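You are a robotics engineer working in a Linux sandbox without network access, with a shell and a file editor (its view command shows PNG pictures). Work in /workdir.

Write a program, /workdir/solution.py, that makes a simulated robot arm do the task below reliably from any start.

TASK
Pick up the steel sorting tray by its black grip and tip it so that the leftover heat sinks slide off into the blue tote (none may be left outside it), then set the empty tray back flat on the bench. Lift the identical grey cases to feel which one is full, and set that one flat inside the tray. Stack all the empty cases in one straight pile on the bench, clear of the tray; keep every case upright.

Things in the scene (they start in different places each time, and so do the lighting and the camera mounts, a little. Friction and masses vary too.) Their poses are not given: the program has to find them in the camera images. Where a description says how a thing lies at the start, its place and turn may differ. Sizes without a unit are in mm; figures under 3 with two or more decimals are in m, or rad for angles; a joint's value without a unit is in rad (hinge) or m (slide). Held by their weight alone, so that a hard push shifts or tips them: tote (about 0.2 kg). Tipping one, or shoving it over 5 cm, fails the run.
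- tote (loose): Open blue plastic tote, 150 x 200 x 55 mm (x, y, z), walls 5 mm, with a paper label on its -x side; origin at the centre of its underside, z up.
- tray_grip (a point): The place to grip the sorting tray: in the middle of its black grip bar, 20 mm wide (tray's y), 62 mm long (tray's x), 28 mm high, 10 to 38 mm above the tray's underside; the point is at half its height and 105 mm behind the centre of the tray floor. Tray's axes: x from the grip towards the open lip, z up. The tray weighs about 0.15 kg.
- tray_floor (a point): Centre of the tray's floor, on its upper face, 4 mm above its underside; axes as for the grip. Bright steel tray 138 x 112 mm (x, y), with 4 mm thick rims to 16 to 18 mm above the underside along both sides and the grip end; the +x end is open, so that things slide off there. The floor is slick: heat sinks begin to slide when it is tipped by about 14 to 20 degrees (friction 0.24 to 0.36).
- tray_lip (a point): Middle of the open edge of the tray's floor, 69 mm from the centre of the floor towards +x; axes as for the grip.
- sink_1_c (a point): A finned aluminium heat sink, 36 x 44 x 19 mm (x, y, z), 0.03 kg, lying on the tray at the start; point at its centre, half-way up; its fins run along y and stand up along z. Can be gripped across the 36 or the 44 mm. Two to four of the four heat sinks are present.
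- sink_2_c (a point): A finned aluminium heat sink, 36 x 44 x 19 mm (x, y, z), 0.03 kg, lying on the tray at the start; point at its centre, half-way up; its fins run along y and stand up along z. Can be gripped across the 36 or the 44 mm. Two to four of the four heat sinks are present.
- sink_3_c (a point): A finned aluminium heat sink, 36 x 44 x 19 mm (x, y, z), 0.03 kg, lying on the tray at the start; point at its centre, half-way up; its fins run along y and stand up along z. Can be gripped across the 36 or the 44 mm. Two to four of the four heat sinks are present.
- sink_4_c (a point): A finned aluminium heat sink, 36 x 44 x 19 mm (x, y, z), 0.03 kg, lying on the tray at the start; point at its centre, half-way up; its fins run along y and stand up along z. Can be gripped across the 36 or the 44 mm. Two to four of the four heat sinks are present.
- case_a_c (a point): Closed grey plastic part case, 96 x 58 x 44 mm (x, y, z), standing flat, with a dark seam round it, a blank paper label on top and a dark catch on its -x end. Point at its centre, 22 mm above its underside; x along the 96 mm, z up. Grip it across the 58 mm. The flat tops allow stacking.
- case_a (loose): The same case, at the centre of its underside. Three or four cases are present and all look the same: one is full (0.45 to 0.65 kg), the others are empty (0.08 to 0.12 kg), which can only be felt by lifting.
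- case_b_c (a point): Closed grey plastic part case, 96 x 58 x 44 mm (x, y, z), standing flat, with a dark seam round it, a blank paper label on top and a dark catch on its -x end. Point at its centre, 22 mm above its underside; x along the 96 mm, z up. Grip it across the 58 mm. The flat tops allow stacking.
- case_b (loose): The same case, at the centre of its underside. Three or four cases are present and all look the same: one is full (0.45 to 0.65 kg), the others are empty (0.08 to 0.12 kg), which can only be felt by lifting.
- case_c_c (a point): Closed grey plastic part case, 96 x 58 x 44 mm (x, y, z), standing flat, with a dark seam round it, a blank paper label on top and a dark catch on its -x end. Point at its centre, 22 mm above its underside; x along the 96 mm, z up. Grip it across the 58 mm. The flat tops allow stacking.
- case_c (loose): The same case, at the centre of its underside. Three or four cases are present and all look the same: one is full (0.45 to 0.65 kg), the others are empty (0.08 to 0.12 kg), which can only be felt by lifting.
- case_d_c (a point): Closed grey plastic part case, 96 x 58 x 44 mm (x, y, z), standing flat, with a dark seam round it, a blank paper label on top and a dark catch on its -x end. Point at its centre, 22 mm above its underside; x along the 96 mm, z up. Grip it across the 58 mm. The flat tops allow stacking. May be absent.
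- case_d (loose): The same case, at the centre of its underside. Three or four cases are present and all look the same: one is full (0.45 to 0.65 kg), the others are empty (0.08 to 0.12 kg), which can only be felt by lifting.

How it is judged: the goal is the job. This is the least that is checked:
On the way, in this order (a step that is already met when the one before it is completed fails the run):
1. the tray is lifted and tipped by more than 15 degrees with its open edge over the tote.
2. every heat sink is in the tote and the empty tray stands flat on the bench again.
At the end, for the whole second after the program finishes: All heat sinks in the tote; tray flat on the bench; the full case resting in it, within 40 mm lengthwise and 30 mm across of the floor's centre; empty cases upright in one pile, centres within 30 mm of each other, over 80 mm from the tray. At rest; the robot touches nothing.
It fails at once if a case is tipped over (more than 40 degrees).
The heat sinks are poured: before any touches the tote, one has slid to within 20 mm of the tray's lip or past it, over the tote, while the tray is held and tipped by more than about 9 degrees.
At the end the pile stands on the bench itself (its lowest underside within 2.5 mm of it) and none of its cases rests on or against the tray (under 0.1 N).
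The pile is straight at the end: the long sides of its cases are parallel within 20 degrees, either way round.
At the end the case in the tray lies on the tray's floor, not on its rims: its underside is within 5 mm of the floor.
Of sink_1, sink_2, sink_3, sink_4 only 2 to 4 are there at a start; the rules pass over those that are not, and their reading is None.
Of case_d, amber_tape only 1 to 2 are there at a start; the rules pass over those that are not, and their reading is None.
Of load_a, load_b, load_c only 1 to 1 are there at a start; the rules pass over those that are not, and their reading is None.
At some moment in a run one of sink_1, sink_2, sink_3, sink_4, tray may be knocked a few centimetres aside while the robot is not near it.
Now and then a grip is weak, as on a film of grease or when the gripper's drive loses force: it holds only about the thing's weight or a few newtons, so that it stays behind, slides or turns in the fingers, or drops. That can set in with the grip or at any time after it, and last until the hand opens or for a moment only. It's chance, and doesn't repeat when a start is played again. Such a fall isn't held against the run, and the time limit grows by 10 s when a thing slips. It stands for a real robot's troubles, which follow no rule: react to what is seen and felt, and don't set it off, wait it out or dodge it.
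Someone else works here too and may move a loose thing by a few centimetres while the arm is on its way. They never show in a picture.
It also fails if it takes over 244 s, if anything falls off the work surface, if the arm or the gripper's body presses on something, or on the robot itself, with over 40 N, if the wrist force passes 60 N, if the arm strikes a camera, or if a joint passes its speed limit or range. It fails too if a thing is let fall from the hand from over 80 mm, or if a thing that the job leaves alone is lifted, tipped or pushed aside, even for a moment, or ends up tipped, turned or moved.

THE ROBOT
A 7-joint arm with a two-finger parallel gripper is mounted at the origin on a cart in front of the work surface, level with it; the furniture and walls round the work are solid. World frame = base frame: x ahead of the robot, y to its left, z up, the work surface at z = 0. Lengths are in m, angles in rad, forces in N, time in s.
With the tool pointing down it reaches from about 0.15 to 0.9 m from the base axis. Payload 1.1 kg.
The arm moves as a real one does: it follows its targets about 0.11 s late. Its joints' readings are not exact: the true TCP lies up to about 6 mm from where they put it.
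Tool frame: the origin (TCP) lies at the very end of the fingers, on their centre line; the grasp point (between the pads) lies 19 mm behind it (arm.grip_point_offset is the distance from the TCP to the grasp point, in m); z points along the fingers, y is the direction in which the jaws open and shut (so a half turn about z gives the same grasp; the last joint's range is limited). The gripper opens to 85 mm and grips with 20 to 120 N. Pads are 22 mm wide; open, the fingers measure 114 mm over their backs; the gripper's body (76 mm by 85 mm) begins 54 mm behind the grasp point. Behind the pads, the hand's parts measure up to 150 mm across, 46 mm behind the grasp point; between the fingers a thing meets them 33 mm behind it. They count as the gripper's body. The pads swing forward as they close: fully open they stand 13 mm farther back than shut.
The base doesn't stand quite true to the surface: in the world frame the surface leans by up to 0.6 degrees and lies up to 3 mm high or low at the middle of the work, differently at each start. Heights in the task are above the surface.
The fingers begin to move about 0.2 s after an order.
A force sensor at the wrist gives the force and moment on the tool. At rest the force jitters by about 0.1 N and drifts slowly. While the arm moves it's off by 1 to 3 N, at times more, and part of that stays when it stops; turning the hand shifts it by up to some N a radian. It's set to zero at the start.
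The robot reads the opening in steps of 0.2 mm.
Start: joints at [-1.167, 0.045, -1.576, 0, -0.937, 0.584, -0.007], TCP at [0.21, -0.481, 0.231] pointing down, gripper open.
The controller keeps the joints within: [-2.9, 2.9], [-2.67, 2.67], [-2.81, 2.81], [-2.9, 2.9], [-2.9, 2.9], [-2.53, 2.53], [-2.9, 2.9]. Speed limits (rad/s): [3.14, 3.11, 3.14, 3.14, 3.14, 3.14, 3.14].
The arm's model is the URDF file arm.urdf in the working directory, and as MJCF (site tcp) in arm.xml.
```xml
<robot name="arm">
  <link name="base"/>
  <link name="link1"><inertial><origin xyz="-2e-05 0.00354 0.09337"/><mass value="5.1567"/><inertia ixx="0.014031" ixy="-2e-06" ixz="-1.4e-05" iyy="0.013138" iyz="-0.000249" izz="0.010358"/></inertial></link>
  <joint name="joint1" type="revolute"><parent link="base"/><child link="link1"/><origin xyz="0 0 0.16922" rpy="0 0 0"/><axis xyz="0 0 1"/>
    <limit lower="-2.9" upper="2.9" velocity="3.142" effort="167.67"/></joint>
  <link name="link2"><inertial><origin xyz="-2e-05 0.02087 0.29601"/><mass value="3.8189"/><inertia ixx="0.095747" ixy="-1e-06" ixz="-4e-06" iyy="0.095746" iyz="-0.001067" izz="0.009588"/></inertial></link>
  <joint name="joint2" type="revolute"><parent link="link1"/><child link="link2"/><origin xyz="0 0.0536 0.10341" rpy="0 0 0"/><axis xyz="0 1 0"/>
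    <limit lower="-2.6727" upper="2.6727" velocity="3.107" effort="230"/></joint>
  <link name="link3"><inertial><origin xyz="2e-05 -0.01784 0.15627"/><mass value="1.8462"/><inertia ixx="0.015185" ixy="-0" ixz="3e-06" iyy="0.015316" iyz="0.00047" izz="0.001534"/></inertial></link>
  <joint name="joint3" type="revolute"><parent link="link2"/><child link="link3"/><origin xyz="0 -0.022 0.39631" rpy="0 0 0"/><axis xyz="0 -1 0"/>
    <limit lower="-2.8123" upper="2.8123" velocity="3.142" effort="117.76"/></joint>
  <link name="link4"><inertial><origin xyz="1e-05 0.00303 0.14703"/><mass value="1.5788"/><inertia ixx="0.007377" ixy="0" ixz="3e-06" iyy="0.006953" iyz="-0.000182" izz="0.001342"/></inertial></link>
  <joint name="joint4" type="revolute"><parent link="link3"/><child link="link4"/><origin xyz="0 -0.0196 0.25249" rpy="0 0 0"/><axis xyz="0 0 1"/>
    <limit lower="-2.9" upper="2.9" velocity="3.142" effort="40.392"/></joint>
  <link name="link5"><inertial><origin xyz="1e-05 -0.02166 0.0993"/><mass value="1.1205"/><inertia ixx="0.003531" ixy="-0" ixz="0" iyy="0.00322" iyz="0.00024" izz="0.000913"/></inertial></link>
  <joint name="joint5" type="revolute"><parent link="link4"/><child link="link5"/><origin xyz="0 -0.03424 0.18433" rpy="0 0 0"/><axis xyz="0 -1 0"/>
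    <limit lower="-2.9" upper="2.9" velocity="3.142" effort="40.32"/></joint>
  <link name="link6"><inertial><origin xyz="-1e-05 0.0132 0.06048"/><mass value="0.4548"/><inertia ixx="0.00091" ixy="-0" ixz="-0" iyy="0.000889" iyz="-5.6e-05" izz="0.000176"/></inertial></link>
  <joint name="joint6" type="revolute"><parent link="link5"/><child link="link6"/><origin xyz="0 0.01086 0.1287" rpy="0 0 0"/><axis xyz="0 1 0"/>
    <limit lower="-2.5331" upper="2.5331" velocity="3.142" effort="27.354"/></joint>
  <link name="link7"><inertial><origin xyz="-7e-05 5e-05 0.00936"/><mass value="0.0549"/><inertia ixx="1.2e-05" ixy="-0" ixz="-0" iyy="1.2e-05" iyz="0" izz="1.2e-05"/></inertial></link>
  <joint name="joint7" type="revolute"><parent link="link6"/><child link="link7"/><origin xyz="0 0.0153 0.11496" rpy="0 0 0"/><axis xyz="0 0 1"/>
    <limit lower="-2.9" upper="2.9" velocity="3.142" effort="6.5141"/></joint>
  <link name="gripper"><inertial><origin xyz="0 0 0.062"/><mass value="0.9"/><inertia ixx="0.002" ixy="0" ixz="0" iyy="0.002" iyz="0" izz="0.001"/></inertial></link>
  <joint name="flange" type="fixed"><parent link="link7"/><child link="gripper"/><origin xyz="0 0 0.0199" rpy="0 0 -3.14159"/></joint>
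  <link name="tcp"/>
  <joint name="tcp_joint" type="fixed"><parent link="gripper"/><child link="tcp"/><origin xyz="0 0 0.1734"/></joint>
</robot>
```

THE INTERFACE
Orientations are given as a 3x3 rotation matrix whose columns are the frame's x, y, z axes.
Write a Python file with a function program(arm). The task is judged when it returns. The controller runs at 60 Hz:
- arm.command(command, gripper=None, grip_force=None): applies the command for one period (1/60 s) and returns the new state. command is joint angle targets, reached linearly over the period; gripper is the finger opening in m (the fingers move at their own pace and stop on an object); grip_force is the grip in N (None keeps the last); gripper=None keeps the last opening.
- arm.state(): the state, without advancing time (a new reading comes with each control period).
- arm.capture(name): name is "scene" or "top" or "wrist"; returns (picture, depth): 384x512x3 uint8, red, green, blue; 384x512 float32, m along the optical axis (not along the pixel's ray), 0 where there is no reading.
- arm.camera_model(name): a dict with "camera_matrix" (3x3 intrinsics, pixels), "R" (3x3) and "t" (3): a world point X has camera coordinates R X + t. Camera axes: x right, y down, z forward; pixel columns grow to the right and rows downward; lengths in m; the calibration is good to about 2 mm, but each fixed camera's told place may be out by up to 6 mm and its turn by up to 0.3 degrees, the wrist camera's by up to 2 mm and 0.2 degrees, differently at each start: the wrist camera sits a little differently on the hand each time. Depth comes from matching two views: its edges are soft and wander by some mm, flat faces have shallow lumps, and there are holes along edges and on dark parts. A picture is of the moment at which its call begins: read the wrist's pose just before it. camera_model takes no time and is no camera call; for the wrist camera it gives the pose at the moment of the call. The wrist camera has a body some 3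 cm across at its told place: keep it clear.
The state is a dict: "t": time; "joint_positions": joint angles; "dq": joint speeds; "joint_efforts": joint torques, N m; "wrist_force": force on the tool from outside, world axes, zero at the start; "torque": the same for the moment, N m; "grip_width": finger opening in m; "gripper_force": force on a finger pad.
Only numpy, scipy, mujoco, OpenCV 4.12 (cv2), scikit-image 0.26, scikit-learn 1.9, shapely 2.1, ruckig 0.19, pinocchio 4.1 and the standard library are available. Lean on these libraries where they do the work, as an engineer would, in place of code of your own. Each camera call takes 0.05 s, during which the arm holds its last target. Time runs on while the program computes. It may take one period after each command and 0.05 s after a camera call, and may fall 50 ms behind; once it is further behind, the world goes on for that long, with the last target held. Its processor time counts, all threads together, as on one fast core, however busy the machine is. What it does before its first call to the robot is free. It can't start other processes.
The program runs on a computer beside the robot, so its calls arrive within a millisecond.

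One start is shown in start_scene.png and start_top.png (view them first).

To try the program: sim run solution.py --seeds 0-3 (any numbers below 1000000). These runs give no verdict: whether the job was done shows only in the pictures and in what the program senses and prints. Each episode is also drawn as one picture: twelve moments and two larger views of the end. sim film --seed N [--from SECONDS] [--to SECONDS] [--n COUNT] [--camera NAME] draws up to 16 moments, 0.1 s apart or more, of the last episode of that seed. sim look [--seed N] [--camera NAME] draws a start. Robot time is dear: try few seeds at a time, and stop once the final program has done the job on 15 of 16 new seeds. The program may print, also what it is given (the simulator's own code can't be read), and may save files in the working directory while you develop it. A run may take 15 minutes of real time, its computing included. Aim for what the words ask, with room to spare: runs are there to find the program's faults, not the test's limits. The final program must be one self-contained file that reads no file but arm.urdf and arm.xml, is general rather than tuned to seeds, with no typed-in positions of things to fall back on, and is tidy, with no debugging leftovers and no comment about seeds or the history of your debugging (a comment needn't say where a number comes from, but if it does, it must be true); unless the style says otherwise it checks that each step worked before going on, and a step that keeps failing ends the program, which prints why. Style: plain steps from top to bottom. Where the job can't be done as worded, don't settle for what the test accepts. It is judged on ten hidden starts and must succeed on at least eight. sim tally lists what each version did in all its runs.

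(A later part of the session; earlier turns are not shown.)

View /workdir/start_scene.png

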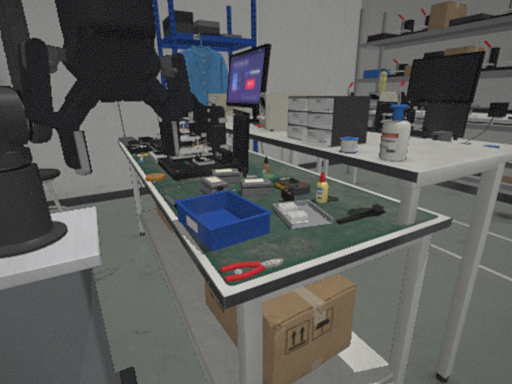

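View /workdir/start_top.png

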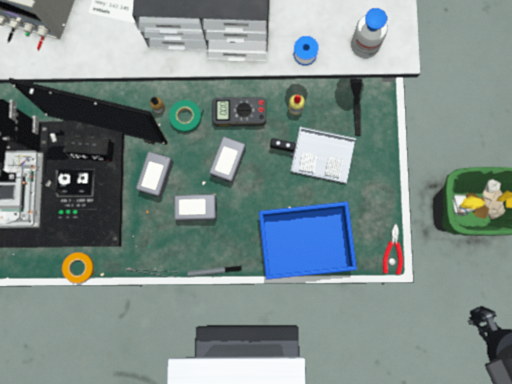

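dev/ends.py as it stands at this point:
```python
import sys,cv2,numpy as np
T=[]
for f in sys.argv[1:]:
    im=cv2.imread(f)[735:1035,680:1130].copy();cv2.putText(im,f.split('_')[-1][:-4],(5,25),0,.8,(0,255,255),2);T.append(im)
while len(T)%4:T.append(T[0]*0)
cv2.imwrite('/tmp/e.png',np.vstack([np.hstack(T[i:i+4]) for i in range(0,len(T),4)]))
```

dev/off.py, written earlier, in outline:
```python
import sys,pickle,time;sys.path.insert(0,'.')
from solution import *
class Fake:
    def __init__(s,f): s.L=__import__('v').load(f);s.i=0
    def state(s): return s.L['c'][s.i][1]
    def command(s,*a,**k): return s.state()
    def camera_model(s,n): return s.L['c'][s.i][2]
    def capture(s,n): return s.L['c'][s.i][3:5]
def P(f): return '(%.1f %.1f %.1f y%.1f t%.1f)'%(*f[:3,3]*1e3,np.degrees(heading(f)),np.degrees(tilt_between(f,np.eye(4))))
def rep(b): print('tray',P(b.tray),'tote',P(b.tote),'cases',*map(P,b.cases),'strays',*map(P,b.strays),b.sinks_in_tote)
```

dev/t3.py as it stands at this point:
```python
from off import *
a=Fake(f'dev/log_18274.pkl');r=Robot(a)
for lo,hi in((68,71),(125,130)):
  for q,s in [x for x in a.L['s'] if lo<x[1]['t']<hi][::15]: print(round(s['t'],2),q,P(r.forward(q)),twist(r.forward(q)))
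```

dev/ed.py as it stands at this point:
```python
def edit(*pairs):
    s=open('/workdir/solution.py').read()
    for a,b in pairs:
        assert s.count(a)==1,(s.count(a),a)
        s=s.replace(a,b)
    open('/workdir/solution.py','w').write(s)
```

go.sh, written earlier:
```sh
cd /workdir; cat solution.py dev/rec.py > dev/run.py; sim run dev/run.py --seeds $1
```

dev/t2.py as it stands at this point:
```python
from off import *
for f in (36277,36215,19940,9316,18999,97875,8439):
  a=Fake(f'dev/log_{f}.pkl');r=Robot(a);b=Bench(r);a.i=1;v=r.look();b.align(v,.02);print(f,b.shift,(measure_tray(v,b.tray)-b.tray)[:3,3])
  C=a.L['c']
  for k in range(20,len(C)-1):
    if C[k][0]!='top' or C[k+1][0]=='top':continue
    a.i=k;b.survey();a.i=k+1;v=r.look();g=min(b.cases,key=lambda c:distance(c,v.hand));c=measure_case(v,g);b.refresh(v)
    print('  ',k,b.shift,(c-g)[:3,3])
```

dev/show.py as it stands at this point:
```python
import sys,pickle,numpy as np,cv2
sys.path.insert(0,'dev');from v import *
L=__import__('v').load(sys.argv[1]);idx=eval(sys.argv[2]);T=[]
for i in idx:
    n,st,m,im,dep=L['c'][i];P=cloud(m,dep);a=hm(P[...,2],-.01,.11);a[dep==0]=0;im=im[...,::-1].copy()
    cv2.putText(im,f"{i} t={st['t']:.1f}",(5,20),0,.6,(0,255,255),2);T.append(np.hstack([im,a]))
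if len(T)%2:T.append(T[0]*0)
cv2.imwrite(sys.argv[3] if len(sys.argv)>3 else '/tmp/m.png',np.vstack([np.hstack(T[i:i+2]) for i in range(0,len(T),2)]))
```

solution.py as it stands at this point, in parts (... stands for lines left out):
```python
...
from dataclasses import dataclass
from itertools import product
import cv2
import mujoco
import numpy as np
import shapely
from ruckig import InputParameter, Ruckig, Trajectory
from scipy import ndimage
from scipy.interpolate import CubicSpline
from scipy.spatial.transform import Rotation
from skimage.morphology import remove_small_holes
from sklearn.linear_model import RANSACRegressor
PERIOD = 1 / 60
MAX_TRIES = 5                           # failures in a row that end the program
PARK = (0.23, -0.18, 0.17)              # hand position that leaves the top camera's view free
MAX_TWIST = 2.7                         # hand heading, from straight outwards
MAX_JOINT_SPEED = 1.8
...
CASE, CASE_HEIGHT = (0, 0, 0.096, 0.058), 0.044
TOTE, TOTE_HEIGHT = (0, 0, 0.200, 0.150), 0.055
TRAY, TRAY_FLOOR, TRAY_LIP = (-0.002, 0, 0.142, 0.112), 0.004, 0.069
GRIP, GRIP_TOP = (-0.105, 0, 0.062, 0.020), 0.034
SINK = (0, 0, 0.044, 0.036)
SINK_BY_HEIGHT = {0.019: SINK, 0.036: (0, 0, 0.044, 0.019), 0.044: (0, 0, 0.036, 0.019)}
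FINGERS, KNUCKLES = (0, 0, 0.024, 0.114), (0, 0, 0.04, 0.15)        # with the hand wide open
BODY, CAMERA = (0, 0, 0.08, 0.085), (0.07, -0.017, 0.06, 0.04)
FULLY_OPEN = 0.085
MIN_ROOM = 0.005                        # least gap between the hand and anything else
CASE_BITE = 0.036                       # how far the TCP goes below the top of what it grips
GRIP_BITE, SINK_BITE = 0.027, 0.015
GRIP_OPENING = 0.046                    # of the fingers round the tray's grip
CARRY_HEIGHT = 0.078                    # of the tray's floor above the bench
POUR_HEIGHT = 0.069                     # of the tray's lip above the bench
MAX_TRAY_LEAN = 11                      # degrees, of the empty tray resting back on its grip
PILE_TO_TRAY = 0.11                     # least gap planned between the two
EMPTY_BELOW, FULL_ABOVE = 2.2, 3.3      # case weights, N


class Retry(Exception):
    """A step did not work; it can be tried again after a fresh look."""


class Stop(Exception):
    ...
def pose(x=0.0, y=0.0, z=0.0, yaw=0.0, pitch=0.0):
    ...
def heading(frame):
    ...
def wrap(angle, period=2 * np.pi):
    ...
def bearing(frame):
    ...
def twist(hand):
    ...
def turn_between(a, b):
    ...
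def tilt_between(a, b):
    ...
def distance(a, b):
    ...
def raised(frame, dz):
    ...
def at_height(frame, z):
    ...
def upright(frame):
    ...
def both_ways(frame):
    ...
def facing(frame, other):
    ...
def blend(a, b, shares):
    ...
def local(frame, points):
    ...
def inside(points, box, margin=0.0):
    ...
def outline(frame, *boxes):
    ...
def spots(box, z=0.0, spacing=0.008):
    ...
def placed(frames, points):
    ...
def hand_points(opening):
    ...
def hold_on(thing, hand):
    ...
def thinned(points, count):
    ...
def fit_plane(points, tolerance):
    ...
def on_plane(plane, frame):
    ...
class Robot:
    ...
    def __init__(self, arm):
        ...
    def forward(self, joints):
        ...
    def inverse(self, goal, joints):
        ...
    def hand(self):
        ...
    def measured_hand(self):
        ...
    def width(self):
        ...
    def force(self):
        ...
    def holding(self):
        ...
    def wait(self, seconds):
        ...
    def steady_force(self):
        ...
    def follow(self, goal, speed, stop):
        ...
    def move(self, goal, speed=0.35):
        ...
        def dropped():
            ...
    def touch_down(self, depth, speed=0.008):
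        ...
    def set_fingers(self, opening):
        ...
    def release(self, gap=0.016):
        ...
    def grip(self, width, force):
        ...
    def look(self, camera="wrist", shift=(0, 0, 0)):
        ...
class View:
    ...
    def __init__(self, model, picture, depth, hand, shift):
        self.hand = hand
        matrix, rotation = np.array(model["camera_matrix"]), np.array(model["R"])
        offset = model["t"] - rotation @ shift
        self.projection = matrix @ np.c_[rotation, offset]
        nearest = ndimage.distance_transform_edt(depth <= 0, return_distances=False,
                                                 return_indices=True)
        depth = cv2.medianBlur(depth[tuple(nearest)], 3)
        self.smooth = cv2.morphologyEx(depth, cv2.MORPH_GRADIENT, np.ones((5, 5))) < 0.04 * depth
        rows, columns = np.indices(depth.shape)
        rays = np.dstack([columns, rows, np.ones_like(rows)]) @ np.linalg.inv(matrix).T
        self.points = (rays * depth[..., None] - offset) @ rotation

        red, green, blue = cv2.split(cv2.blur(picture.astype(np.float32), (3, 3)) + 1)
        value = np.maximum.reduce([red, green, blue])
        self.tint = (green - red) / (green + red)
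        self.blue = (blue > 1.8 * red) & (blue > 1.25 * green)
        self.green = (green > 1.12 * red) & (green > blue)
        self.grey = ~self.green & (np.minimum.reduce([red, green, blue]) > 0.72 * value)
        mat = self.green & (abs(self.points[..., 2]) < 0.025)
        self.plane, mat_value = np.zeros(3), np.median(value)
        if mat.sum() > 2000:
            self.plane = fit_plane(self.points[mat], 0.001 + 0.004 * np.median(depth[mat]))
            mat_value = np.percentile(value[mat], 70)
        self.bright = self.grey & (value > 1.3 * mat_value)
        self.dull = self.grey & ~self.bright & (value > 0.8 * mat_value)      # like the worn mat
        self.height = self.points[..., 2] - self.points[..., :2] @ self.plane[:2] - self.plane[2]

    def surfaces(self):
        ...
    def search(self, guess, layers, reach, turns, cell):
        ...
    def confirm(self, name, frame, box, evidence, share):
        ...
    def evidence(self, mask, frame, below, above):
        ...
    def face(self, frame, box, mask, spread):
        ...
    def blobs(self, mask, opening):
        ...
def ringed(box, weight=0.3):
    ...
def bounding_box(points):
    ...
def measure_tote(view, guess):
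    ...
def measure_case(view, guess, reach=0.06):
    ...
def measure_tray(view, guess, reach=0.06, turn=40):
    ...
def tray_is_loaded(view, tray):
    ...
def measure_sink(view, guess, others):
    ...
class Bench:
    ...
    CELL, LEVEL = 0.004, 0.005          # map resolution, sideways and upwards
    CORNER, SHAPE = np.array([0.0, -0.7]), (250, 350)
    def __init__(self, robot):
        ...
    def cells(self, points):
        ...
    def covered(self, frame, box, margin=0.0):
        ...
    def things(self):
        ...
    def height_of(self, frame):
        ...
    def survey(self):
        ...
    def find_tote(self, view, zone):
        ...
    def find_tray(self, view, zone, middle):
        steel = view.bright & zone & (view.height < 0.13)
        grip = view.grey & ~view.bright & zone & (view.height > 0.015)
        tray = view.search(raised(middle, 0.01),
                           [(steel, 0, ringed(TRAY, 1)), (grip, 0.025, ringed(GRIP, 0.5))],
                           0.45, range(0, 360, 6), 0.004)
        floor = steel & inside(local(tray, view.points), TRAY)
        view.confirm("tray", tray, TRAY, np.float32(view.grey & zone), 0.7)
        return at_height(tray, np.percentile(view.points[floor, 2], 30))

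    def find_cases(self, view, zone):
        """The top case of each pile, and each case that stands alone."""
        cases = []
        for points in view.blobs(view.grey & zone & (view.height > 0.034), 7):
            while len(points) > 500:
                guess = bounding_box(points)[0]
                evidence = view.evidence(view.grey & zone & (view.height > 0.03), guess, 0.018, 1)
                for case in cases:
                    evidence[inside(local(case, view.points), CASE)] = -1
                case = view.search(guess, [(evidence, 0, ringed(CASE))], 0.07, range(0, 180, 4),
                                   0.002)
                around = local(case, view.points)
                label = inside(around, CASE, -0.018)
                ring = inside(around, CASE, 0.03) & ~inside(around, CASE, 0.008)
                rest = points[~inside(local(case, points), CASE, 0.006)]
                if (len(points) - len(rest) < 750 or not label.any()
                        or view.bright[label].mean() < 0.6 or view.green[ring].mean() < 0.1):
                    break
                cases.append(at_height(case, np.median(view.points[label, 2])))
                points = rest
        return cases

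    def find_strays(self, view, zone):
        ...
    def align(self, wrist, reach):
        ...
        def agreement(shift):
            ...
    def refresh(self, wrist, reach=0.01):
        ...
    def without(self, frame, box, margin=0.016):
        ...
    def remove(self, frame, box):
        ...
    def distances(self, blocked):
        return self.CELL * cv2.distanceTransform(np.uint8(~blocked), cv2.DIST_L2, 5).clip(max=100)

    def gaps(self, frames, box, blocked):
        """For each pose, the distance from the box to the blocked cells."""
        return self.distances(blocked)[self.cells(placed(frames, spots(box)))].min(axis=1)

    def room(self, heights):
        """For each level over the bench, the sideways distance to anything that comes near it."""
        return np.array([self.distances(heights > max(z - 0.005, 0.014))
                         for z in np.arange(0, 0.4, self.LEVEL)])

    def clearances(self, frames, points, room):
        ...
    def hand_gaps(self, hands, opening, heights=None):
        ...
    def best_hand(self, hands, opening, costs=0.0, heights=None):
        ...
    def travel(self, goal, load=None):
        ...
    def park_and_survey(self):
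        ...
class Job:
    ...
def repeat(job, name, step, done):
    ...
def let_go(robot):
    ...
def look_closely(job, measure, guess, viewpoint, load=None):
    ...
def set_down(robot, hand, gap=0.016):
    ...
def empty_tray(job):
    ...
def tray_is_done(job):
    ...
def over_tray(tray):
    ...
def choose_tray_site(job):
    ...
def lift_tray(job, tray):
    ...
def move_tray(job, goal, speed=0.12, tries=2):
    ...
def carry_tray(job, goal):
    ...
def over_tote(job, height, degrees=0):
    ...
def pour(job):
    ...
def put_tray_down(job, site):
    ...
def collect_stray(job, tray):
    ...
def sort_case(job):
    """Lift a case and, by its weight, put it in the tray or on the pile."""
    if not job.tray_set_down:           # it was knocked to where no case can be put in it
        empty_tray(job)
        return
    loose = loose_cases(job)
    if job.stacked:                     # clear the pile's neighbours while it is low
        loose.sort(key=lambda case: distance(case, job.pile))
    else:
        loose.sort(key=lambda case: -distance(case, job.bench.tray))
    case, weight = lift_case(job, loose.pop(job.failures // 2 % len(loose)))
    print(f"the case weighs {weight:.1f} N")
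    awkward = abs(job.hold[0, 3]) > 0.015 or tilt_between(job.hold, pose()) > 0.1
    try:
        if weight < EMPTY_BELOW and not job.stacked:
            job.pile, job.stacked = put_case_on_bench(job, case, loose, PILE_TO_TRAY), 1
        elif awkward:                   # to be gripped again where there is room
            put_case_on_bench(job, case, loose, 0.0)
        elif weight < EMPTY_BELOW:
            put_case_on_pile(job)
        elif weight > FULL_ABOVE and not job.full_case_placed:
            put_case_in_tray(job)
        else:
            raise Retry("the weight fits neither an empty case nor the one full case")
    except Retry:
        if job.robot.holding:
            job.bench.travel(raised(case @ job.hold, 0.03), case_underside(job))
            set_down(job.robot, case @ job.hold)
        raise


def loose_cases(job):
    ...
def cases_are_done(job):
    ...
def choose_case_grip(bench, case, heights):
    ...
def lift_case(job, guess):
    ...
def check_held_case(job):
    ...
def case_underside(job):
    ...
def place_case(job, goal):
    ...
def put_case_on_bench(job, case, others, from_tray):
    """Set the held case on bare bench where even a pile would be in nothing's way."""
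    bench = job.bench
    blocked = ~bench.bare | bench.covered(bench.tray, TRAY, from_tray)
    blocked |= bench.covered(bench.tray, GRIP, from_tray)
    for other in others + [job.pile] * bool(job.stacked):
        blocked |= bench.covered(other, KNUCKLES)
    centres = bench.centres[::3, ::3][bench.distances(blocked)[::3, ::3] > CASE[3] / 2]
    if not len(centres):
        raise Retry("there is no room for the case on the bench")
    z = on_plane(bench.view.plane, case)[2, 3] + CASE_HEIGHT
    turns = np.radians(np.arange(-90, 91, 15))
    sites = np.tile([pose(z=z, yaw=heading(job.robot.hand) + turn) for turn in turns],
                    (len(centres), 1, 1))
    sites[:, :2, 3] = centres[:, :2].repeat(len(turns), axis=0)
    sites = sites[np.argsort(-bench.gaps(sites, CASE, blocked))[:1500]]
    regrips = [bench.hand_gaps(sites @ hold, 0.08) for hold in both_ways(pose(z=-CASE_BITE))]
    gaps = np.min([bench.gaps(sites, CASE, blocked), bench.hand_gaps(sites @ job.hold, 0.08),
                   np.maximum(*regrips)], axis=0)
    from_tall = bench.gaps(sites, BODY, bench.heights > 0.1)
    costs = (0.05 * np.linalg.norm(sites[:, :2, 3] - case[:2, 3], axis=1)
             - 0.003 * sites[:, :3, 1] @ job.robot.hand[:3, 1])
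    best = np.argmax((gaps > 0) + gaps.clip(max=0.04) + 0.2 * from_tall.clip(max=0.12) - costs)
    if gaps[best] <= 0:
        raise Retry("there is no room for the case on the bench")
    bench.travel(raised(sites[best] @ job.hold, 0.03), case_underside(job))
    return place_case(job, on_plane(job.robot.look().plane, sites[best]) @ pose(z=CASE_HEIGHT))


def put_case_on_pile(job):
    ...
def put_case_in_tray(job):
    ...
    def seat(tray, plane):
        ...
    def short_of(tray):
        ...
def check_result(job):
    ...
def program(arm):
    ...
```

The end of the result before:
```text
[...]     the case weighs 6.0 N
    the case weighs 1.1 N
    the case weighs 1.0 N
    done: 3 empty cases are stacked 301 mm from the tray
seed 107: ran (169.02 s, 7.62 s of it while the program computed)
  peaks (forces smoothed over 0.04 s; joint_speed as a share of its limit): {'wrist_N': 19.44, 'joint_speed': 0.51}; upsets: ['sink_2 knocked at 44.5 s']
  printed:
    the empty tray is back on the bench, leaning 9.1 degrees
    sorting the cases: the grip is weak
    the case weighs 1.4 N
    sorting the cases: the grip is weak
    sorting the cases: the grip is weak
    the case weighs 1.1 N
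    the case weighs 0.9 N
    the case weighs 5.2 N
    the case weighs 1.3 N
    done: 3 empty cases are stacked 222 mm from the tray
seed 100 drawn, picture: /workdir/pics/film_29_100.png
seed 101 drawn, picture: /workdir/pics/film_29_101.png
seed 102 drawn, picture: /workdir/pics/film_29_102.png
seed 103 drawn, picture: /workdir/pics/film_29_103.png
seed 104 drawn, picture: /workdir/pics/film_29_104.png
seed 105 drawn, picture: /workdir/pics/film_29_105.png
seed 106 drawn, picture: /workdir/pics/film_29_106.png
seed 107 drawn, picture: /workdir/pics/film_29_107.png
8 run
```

```bash
cd /workdir; python3 dev/ends.py pics/film_29_*; sim film --seed 100 --from 33 --to 115 --n 16 --camera wrist;  sh dev/go.sh 103
```

View /tmp/e.png

```text
picture: /workdir/pics/part_1_100.png
seed 103: ran (124.1 s, 4.95 s of it while the program computed)
  peaks (forces smoothed over 0.04 s; joint_speed as a share of its limit): {'wrist_N': 18.23, 'joint_speed': 0.5}; upsets: ['tote was moved 18 mm at 1.6 s', 'sink_4 knocked at 20.3 s']
  printed:
    [34.9 #25] the empty tray is back on the bench, leaning 9.2 degrees
    [47.6 #29] the case weighs 1.2 N
    [65.7 #36] the case weighs 1.0 N
    [87.4 #43] the case weighs 1.1 N
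    [109.9 #50] the case weighs 6.0 N
    [122.2 #54] done: 3 empty cases are stacked 182 mm from the tray
    [122.8 #-1] dev/log_27207.pkl
seed 103 drawn, picture: /workdir/pics/film_30_103.png
1 run
```

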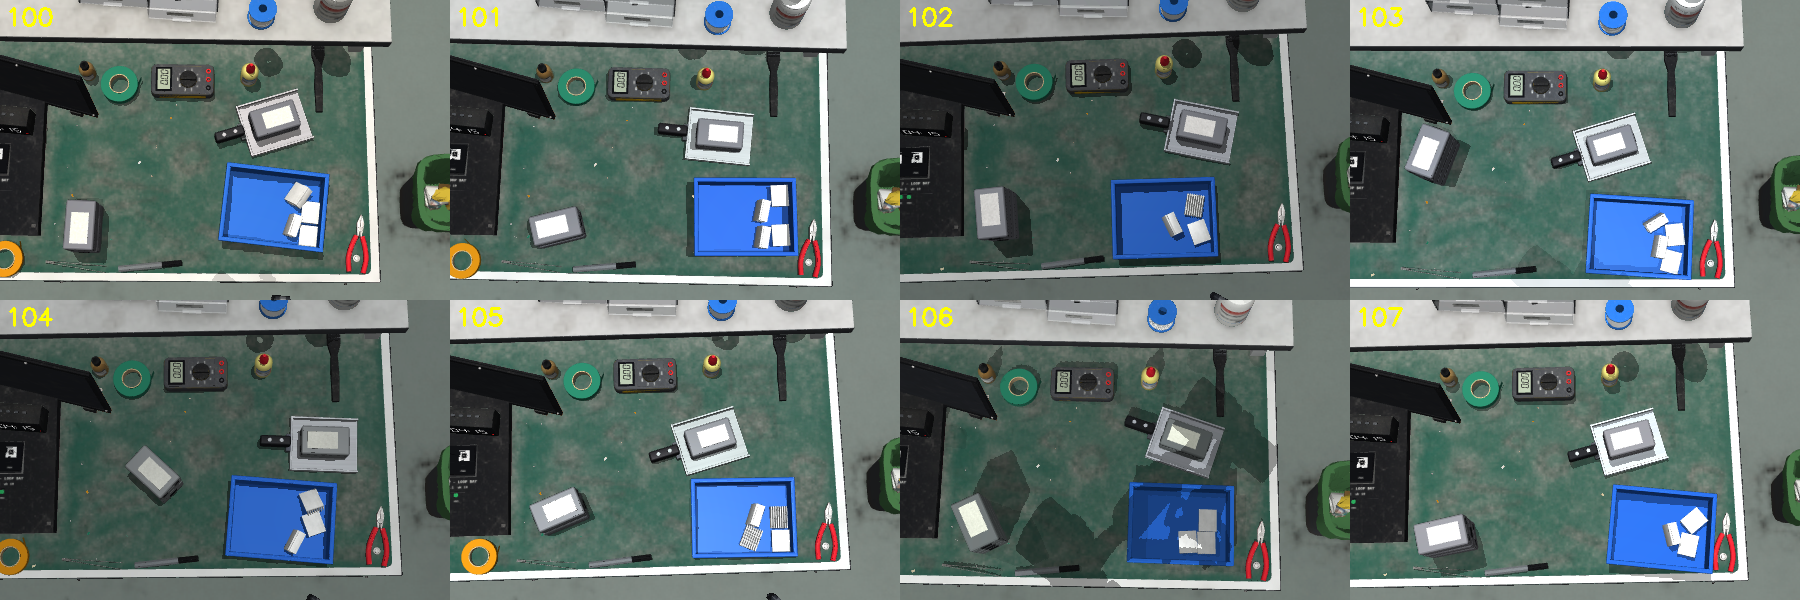

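View /workdir/pics/part_1_100.png

```bash
cd /workdir; sed 's/^        repeat(job, "sorting.*/        return/' solution.py | cat - dev/rec.py > dev/run_s.py; sim run dev/run_s.py --seeds 100; sh dev/go.sh 106
```

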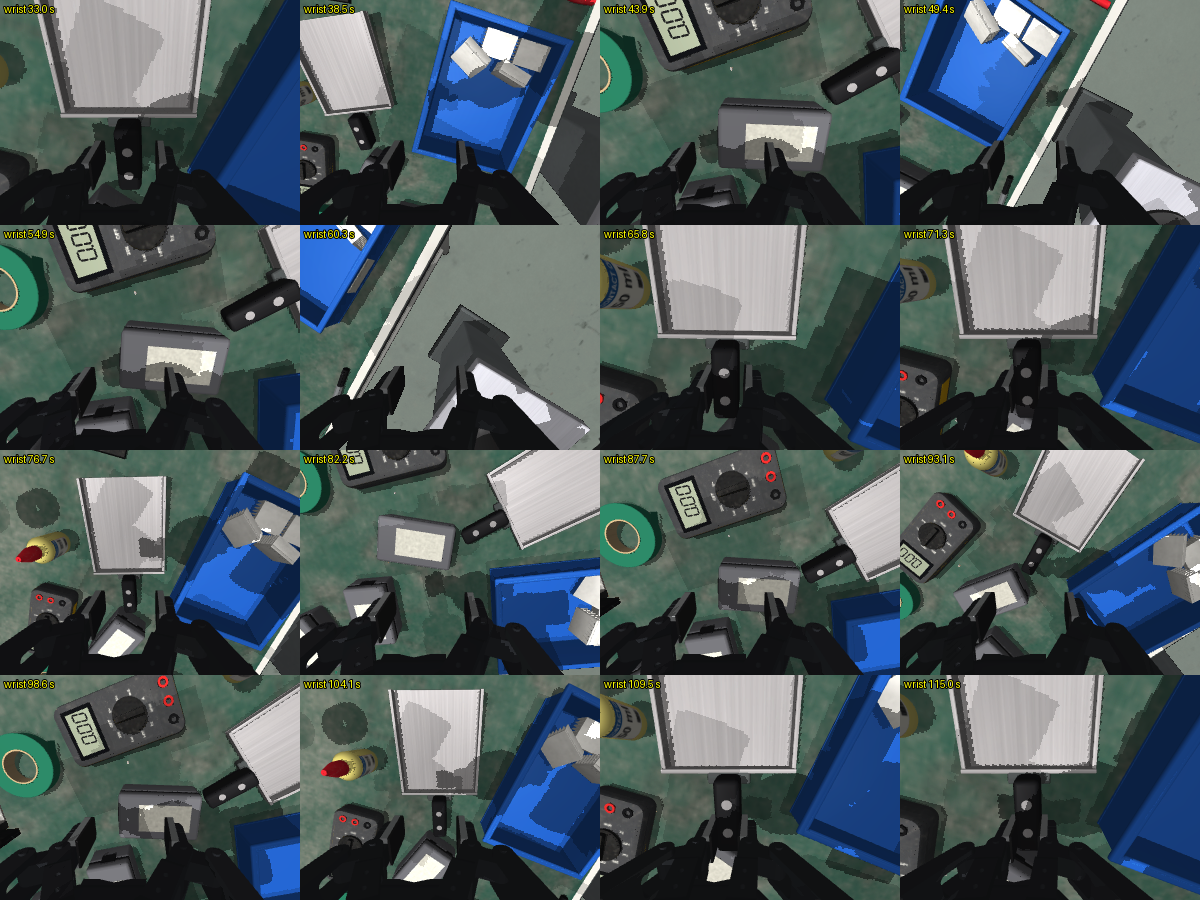

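```text
seed 100: ran (68.48 s, 2.73 s of it while the program computed)
  peaks (forces smoothed over 0.04 s; joint_speed as a share of its limit): {'wrist_N': 20.59, 'joint_speed': 0.34}; upsets: ['tray knocked at 35.6 s']
  printed:
    [34.7 #24] the empty tray is back on the bench, leaning 9.1 degrees
    [43.8 #27] emptying the tray: the hand met something
    [64.7 #35] the empty tray is back on the bench, leaning 9.1 degrees
    [67.2 #-1] dev/log_18411.pkl
seed 100 drawn, picture: /workdir/pics/film_31_100.png
1 run
seed 106: ran (116.82 s, 5.06 s of it while the program computed)
  peaks (forces smoothed over 0.04 s; joint_speed as a share of its limit): {'wrist_N': 18.73, 'joint_speed': 0.51}; upsets: ['sink_2 knocked at 39.2 s']
  printed:
    [35.3 #24] the empty tray is back on the bench, leaning 9.1 degrees
    [46.7 #28] the case weighs 1.1 N
    [64.6 #35] the case weighs 5.9 N
    [84.8 #42] the case weighs 1.0 N
    [104.1 #49] the case weighs 1.1 N
    [115.0 #53] done: 3 empty cases are stacked 297 mm from the tray
    [115.5 #-1] dev/log_44925.pkl
seed 106 drawn, picture: /workdir/pics/film_32_106.png
1 run
```

```bash
cd /workdir; cat > dev/t3.py <<'E'
from off import *
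T=[]
for f,ks in((18411,(25,28)),(44925,(46,53))):
  a=Fake(f'dev/log_{f}.pkl');r=Robot(a);b=Bench(r);rep(b);a.i=1;b.align(r.look(),.02)
  for k in ks:
    a.i=k;b.survey();rep(b);v=b.view;z=b.zone[b.cells(v.points)];m=v.grey&z&(v.height>.034);print([len(p) for p in v.blobs(m,7)])
    g=lambda m:np.dstack([np.uint8(m)*255]*3)
    T.append(np.hstack([x[80:290,100:400] for x in(a.L['c'][k][3][...,::-1],g(m),g(v.bright),g(v.grey),__import__('v').hm(v.height))]))
cv2.imwrite('/tmp/m.png',cv2.resize(np.vstack(T),None,fx=1.3,fy=1.3))
E
python3 dev/t3.py; sim film --seed 103 --from 48 --to 90 --n 12 --camera top
```

View /tmp/m.png

```text
tray (648.8 -236.7 5.2 y-72.0 t0.0) tote (465.6 -205.5 57.0 y83.2 t0.5) cases (495.5 181.1 43.4 y10.1 t0.0) (527.2 68.3 44.1 y171.0 t0.0) (615.6 -23.2 43.6 y69.1 t0.0) strays False
tray (676.4 -200.4 8.5 y-72.0 t0.0) tote (463.6 -193.5 55.0 y83.2 t0.5) cases (492.7 193.3 41.1 y9.9 t0.0) (524.7 79.3 42.2 y173.5 t0.0) strays (618.7 -10.0 40.8 y68.9 t0.0) True
[898, 857, 699]
tray (675.8 -200.6 8.0 y-72.0 t0.0) tote (463.6 -193.5 55.0 y83.2 t0.5) cases (492.7 193.4 40.5 y9.1 t0.0) (525.9 80.0 42.8 y172.9 t0.0) (614.4 -10.7 41.3 y67.2 t0.0) strays True
[906, 891, 760]
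tray (625.1 -237.5 11.3 y-96.0 t0.0) tote (443.2 -216.2 57.8 y88.8 t0.5) cases (458.1 31.5 48.6 y93.1 t0.0) (433.6 174.4 46.8 y0.1 t0.0) (572.6 96.5 45.9 y127.4 t0.0) (562.1 -54.0 45.3 y72.4 t0.0) strays False
tray (610.1 -221.4 2.5 y-108.0 t0.0) tote (441.2 -210.2 52.3 y88.8 t0.5) cases (430.4 174.5 85.7 y43.8 t0.0) (559.6 -46.5 40.6 y70.0 t0.0) (611.3 -223.5 44.7 y-112.0 t0.0) strays True
[1209, 867, 864]
tray (612.0 -219.0 2.7 y-108.0 t0.0) tote (441.2 -210.2 52.3 y88.8 t0.5) cases (429.1 169.4 128.6 y45.5 t0.0) (610.9 -222.1 45.7 y-110.5 t0.0) strays True
[1377, 917]
picture: /workdir/pics/part_2_103.png
```

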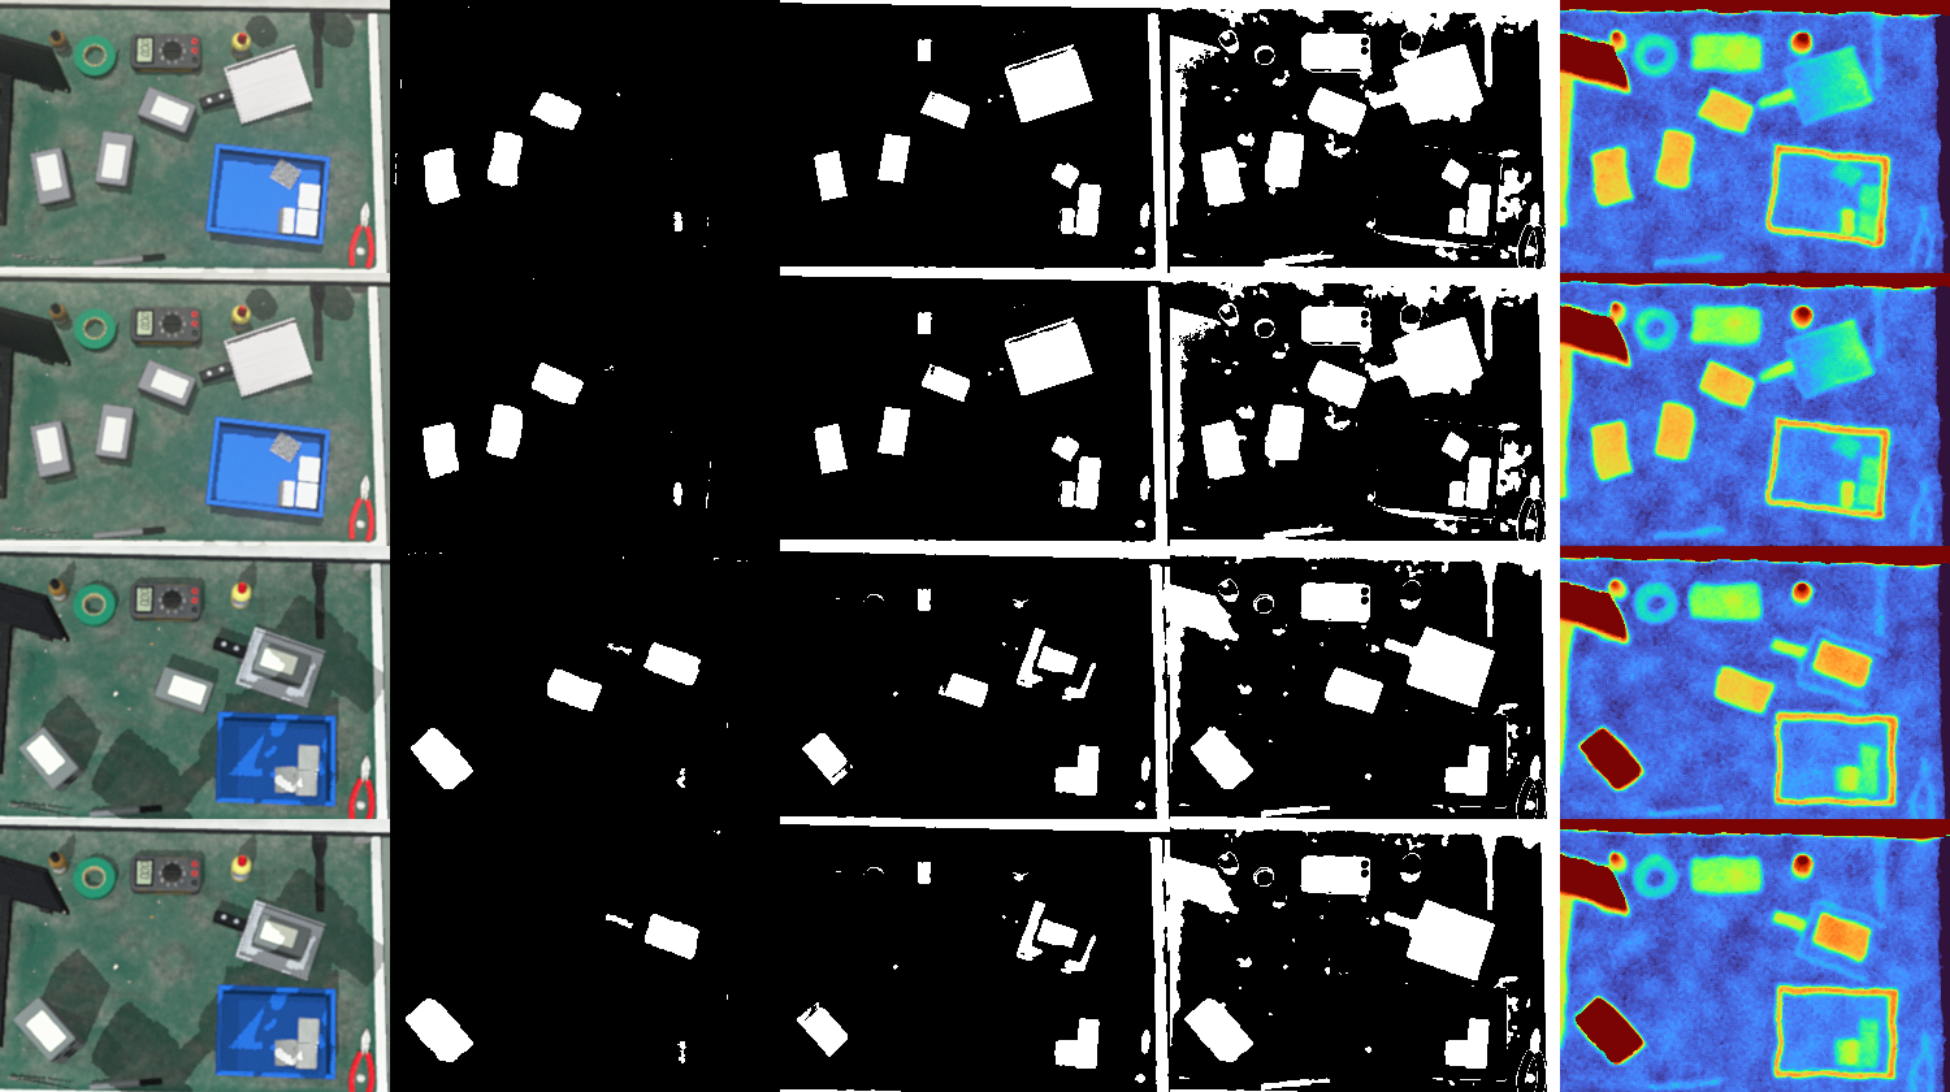

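```bash
cd /workdir/dev; python3 - <<'E'
from ed import edit
edit(("while len(points) > 500:","while len(points) > HALF_CASE_PIXELS:"),
("""                label = inside(around, CASE, -0.018)
""","""                label, face = inside(around, CASE, -0.018), inside(around, CASE, -0.003)
"""),
("""                if (len(points) - len(rest) < 750 or not label.any()
                        or view.bright[label].mean() < 0.6 or view.green[ring].mean() < 0.1):
                    break
""","""                if (len(points) - len(rest) < HALF_CASE_PIXELS or not label.any()
                        or np.median(view.value[label]) < 1.1 * np.percentile(view.value[face], 20)
                        or (view.bright | view.dull)[label].mean() < 0.8
                        or view.green[ring].mean() < 0.1):
                    break
"""),
("value = np.maximum.reduce","value = self.value = np.maximum.reduce"),
("EMPTY_BELOW,","HALF_CASE_PIXELS = 450                  # in the top camera\nEMPTY_BELOW,"),
("""        steel = view.bright & zone & (view.height < 0.13)
""","""        steel = (view.bright | view.dull) & zone & (view.height < 0.13)
"""),
("""        tray = view.search(raised(middle, 0.01),
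                           [(steel, 0, ringed(TRAY, 1)), (grip, 0.025, ringed(GRIP, 0.5))],
                           0.45, range(0, 360, 6), 0.004)
""","""        layers = [(0.6 * (view.grey & zone) + 0.4 * (view.bright & steel), 0, ringed(TRAY, 1)),
                  (grip, 0.025, ringed(GRIP, 0.5))]
        tray = view.search(raised(middle, 0.01), layers, 0.45, range(0, 360, 6), 0.004)
"""),
("""        floor = steel & inside(local(tray, view.points), TRAY)
        view.confirm("tray", tray, TRAY, np.float32(view.grey & zone), 0.7)
""","""        view.confirm("tray", tray, TRAY, np.float32(steel), 0.7)
        floor = steel & inside(local(tray, view.points), TRAY)
"""),
("steel = (view.bright | view.dull) & zone &","steel = view.grey & zone &"),
("0.6 * (view.grey & zone) + 0.4 * (view.bright & steel)","steel * (0.6 + 0.4 * view.bright)"),
("grip = view.grey & ~view.bright & zone & (view.height > 0.015)","grip = steel & ~view.bright & (view.height > 0.015)"),
("""    else:
        loose.sort(key=lambda case: -distance(case, job.bench.tray))
""","""    else:                               # clear the best place for the pile first
        loose.sort(key=lambda case: -min(job.bench.from_tall([case])[0],
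                                         distance(case, job.bench.tray) - 2 * PILE_TO_TRAY))
"""),
("    def room(self",'''    def from_tall(self, frames):
        """For each pose, how far the hand's body would be from the tall clutter."""
        return self.gaps(frames, BODY, (self.heights > 0.1) & ~self.zone)

    def room(self'''),
("""    from_tall = bench.gaps(sites, BODY, bench.heights > 0.1)
""",""),
("""    best = np.argmax((gaps > 0) + gaps.clip(max=0.04) + 0.2 * from_tall.clip(max=0.12) - costs)
""","""    costs -= np.interp(bench.from_tall(sites), [0, 0.07, 0.13], [0, 0.04, 0.05])
    best = np.argmax(100 * gaps.clip(max=0.008) + gaps.clip(max=0.04) - costs)
"""),
)
E
cat > reg.py <<'E'
from off import *
import glob,solution
from multiprocessing import Pool
class Got(Exception):pass
def one(f):
    a=Fake(f);r=Robot(a);b=Bench(r);a.i=1;v=r.look();b.align(v,.02);o=f[8:-4]+' %d:'%len(b.cases);img=None
    for k,c in enumerate(a.L['c']):
        if k==0 or c[0]!='top' or r.forward(c[1]['joint_positions'])[0,3]>.3:continue
        a.i=k
        try:b.survey()
        except Retry as e:o+=' ERR';continue
        o+=' %d/%d/%.0f'%(sum(round(b.height_of(c)/.044) for c in b.cases),len(b.strays),np.degrees(heading(b.tray)))
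        for c in b.cases:
            p=local(b.tray,c[:3,3])
            if inside(p,TRAY):o+='(%.0f,%.0f)'%tuple(p[:2]*1e3)
        if img is None and b.sinks_in_tote:
            j=Job(r,b,4);L=sorted(b.cases,key=lambda case: -min(b.from_tall([case])[0],distance(case,b.tray)-.22));c=L.pop(0)
            h,_,_=choose_case_grip(b,c,b.without(c,CASE,.022));hand=c@h;c=facing(c,hand);j.hold=np.linalg.inv(c)@hand;H=b.heights.copy();b.remove(c,CASE)
            j.robot=type('R',(),dict(hand=hand))
            def tr(g,l): raise Got(g)
            b.travel=tr
            try:put_case_on_bench(j,c,L,.11)
            except Got as e: img=np.dstack([b.bare*70,(H*3000).clip(0,255),200*b.covered(e.args[0],CASE)])[195:75:-1,250:110:-1]
    return o,img
R=Pool(4).map(one,sorted(glob.glob('dev/log_*.pkl')))
for o,_ in R:print(o)
T=[i for _,i in R if i is not None]
while len(T)%6:T.append(T[0]*0)
cv2.imwrite('/tmp/m.png',cv2.resize(np.uint8(np.vstack([np.hstack(T[i:i+6]) for i in range(0,len(T),6)])),None,fx=2,fy=2,interpolation=0))
E
cd ..; OMP_NUM_THREADS=1 python3 dev/reg.py
```

View /tmp/m.png

```text
18274 4: 4/0/-84 4/0/-84(-4,-6) 4/0/-84(-1,-5) 4/0/-84(-2,-5) 4/0/-84(-2,-5) 4/0/-84(-3,-7) 4/0/-84(-3,-8) 4/0/-84(-0,-3)
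18411 3: 3/0/-72 3/0/-72 3/0/-72
18999 4: 4/0/-90 4/0/-90 4/0/-90 4/0/-96(-0,-4) 4/0/-96(-0,-2)
19940 4: 4/0/-96 4/0/-96(-2,-2) 4/0/-96(0,-3) 4/0/-96(-3,-3) 4/0/-96(-2,-4) 4/0/-96(-3,-3)
2468 4: 4/0/-108 4/0/-102 4/0/-96 4/0/-96 4/0/-96 4/0/-96 4/0/-96(2,-5) 4/0/-96(-2,-1)
27207 4: 4/0/-72 4/0/-72 4/0/-72 4/0/-72 4/0/-72(-3,-4)
33854 4: 4/0/-90 4/0/-90 4/0/-90 4/0/-90(4,0) 4/0/-90(2,-1) 4/0/-90(-2,2) 4/0/-90(-2,-1)
36215 4: 4/0/-90 4/0/-90 4/0/-90 4/0/-90 4/0/-90(-3,-5) 4/0/-96(-3,-2) 4/0/-96(-1,-3)
36277 4: 4/0/-78 4/0/-72 4/0/-72 4/0/-72 4/0/-72 4/0/-72 4/0/-78(-0,-6)
44925 4: 4/0/-108 4/0/-108 4/0/-108(1,-4) 4/0/-108(2,-2) 4/0/-108(-1,-0)
5130 3: 3/0/-90 3/0/-90 3/0/-90 3/0/-102 3/0/-102(-4,-5) 3/0/-102(-1,-6) 3/0/-102(-0,-6)
74134 4: 4/0/-78 4/0/-78 4/0/-78 4/0/-78 4/0/-78 4/0/-78 4/0/-78(0,-9)
76068 3: 3/3/-66 3/1/-66 3/2/-78 3/1/-78 3/0/-78 3/0/-78 3/0/-78(-2,-1) 3/0/-78(-1,-4) 3/0/-78(-2,-4)
78439 4: 4/0/-102 4/0/-102 4/0/-102 4/0/-102 4/0/-102(-1,-3)
79709 4: 4/0/-90 4/0/-90 4/0/-90(1,-3) 4/0/-90(0,-1) 4/0/-90(2,-3)
8439 4: 4/0/-78 4/0/-78 4/0/-78(-1,-6) 4/0/-78(-1,-4) 4/0/-84(-3,-3)
9316 4: 4/0/-84 4/0/-84 4/0/-84 4/0/-84 4/0/-90 4/0/-90(-3,-3)
97875 4: 4/0/-78 4/0/-78 4/0/-78 4/0/-78(-3,-2) 4/0/-78(-3,-3)
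```

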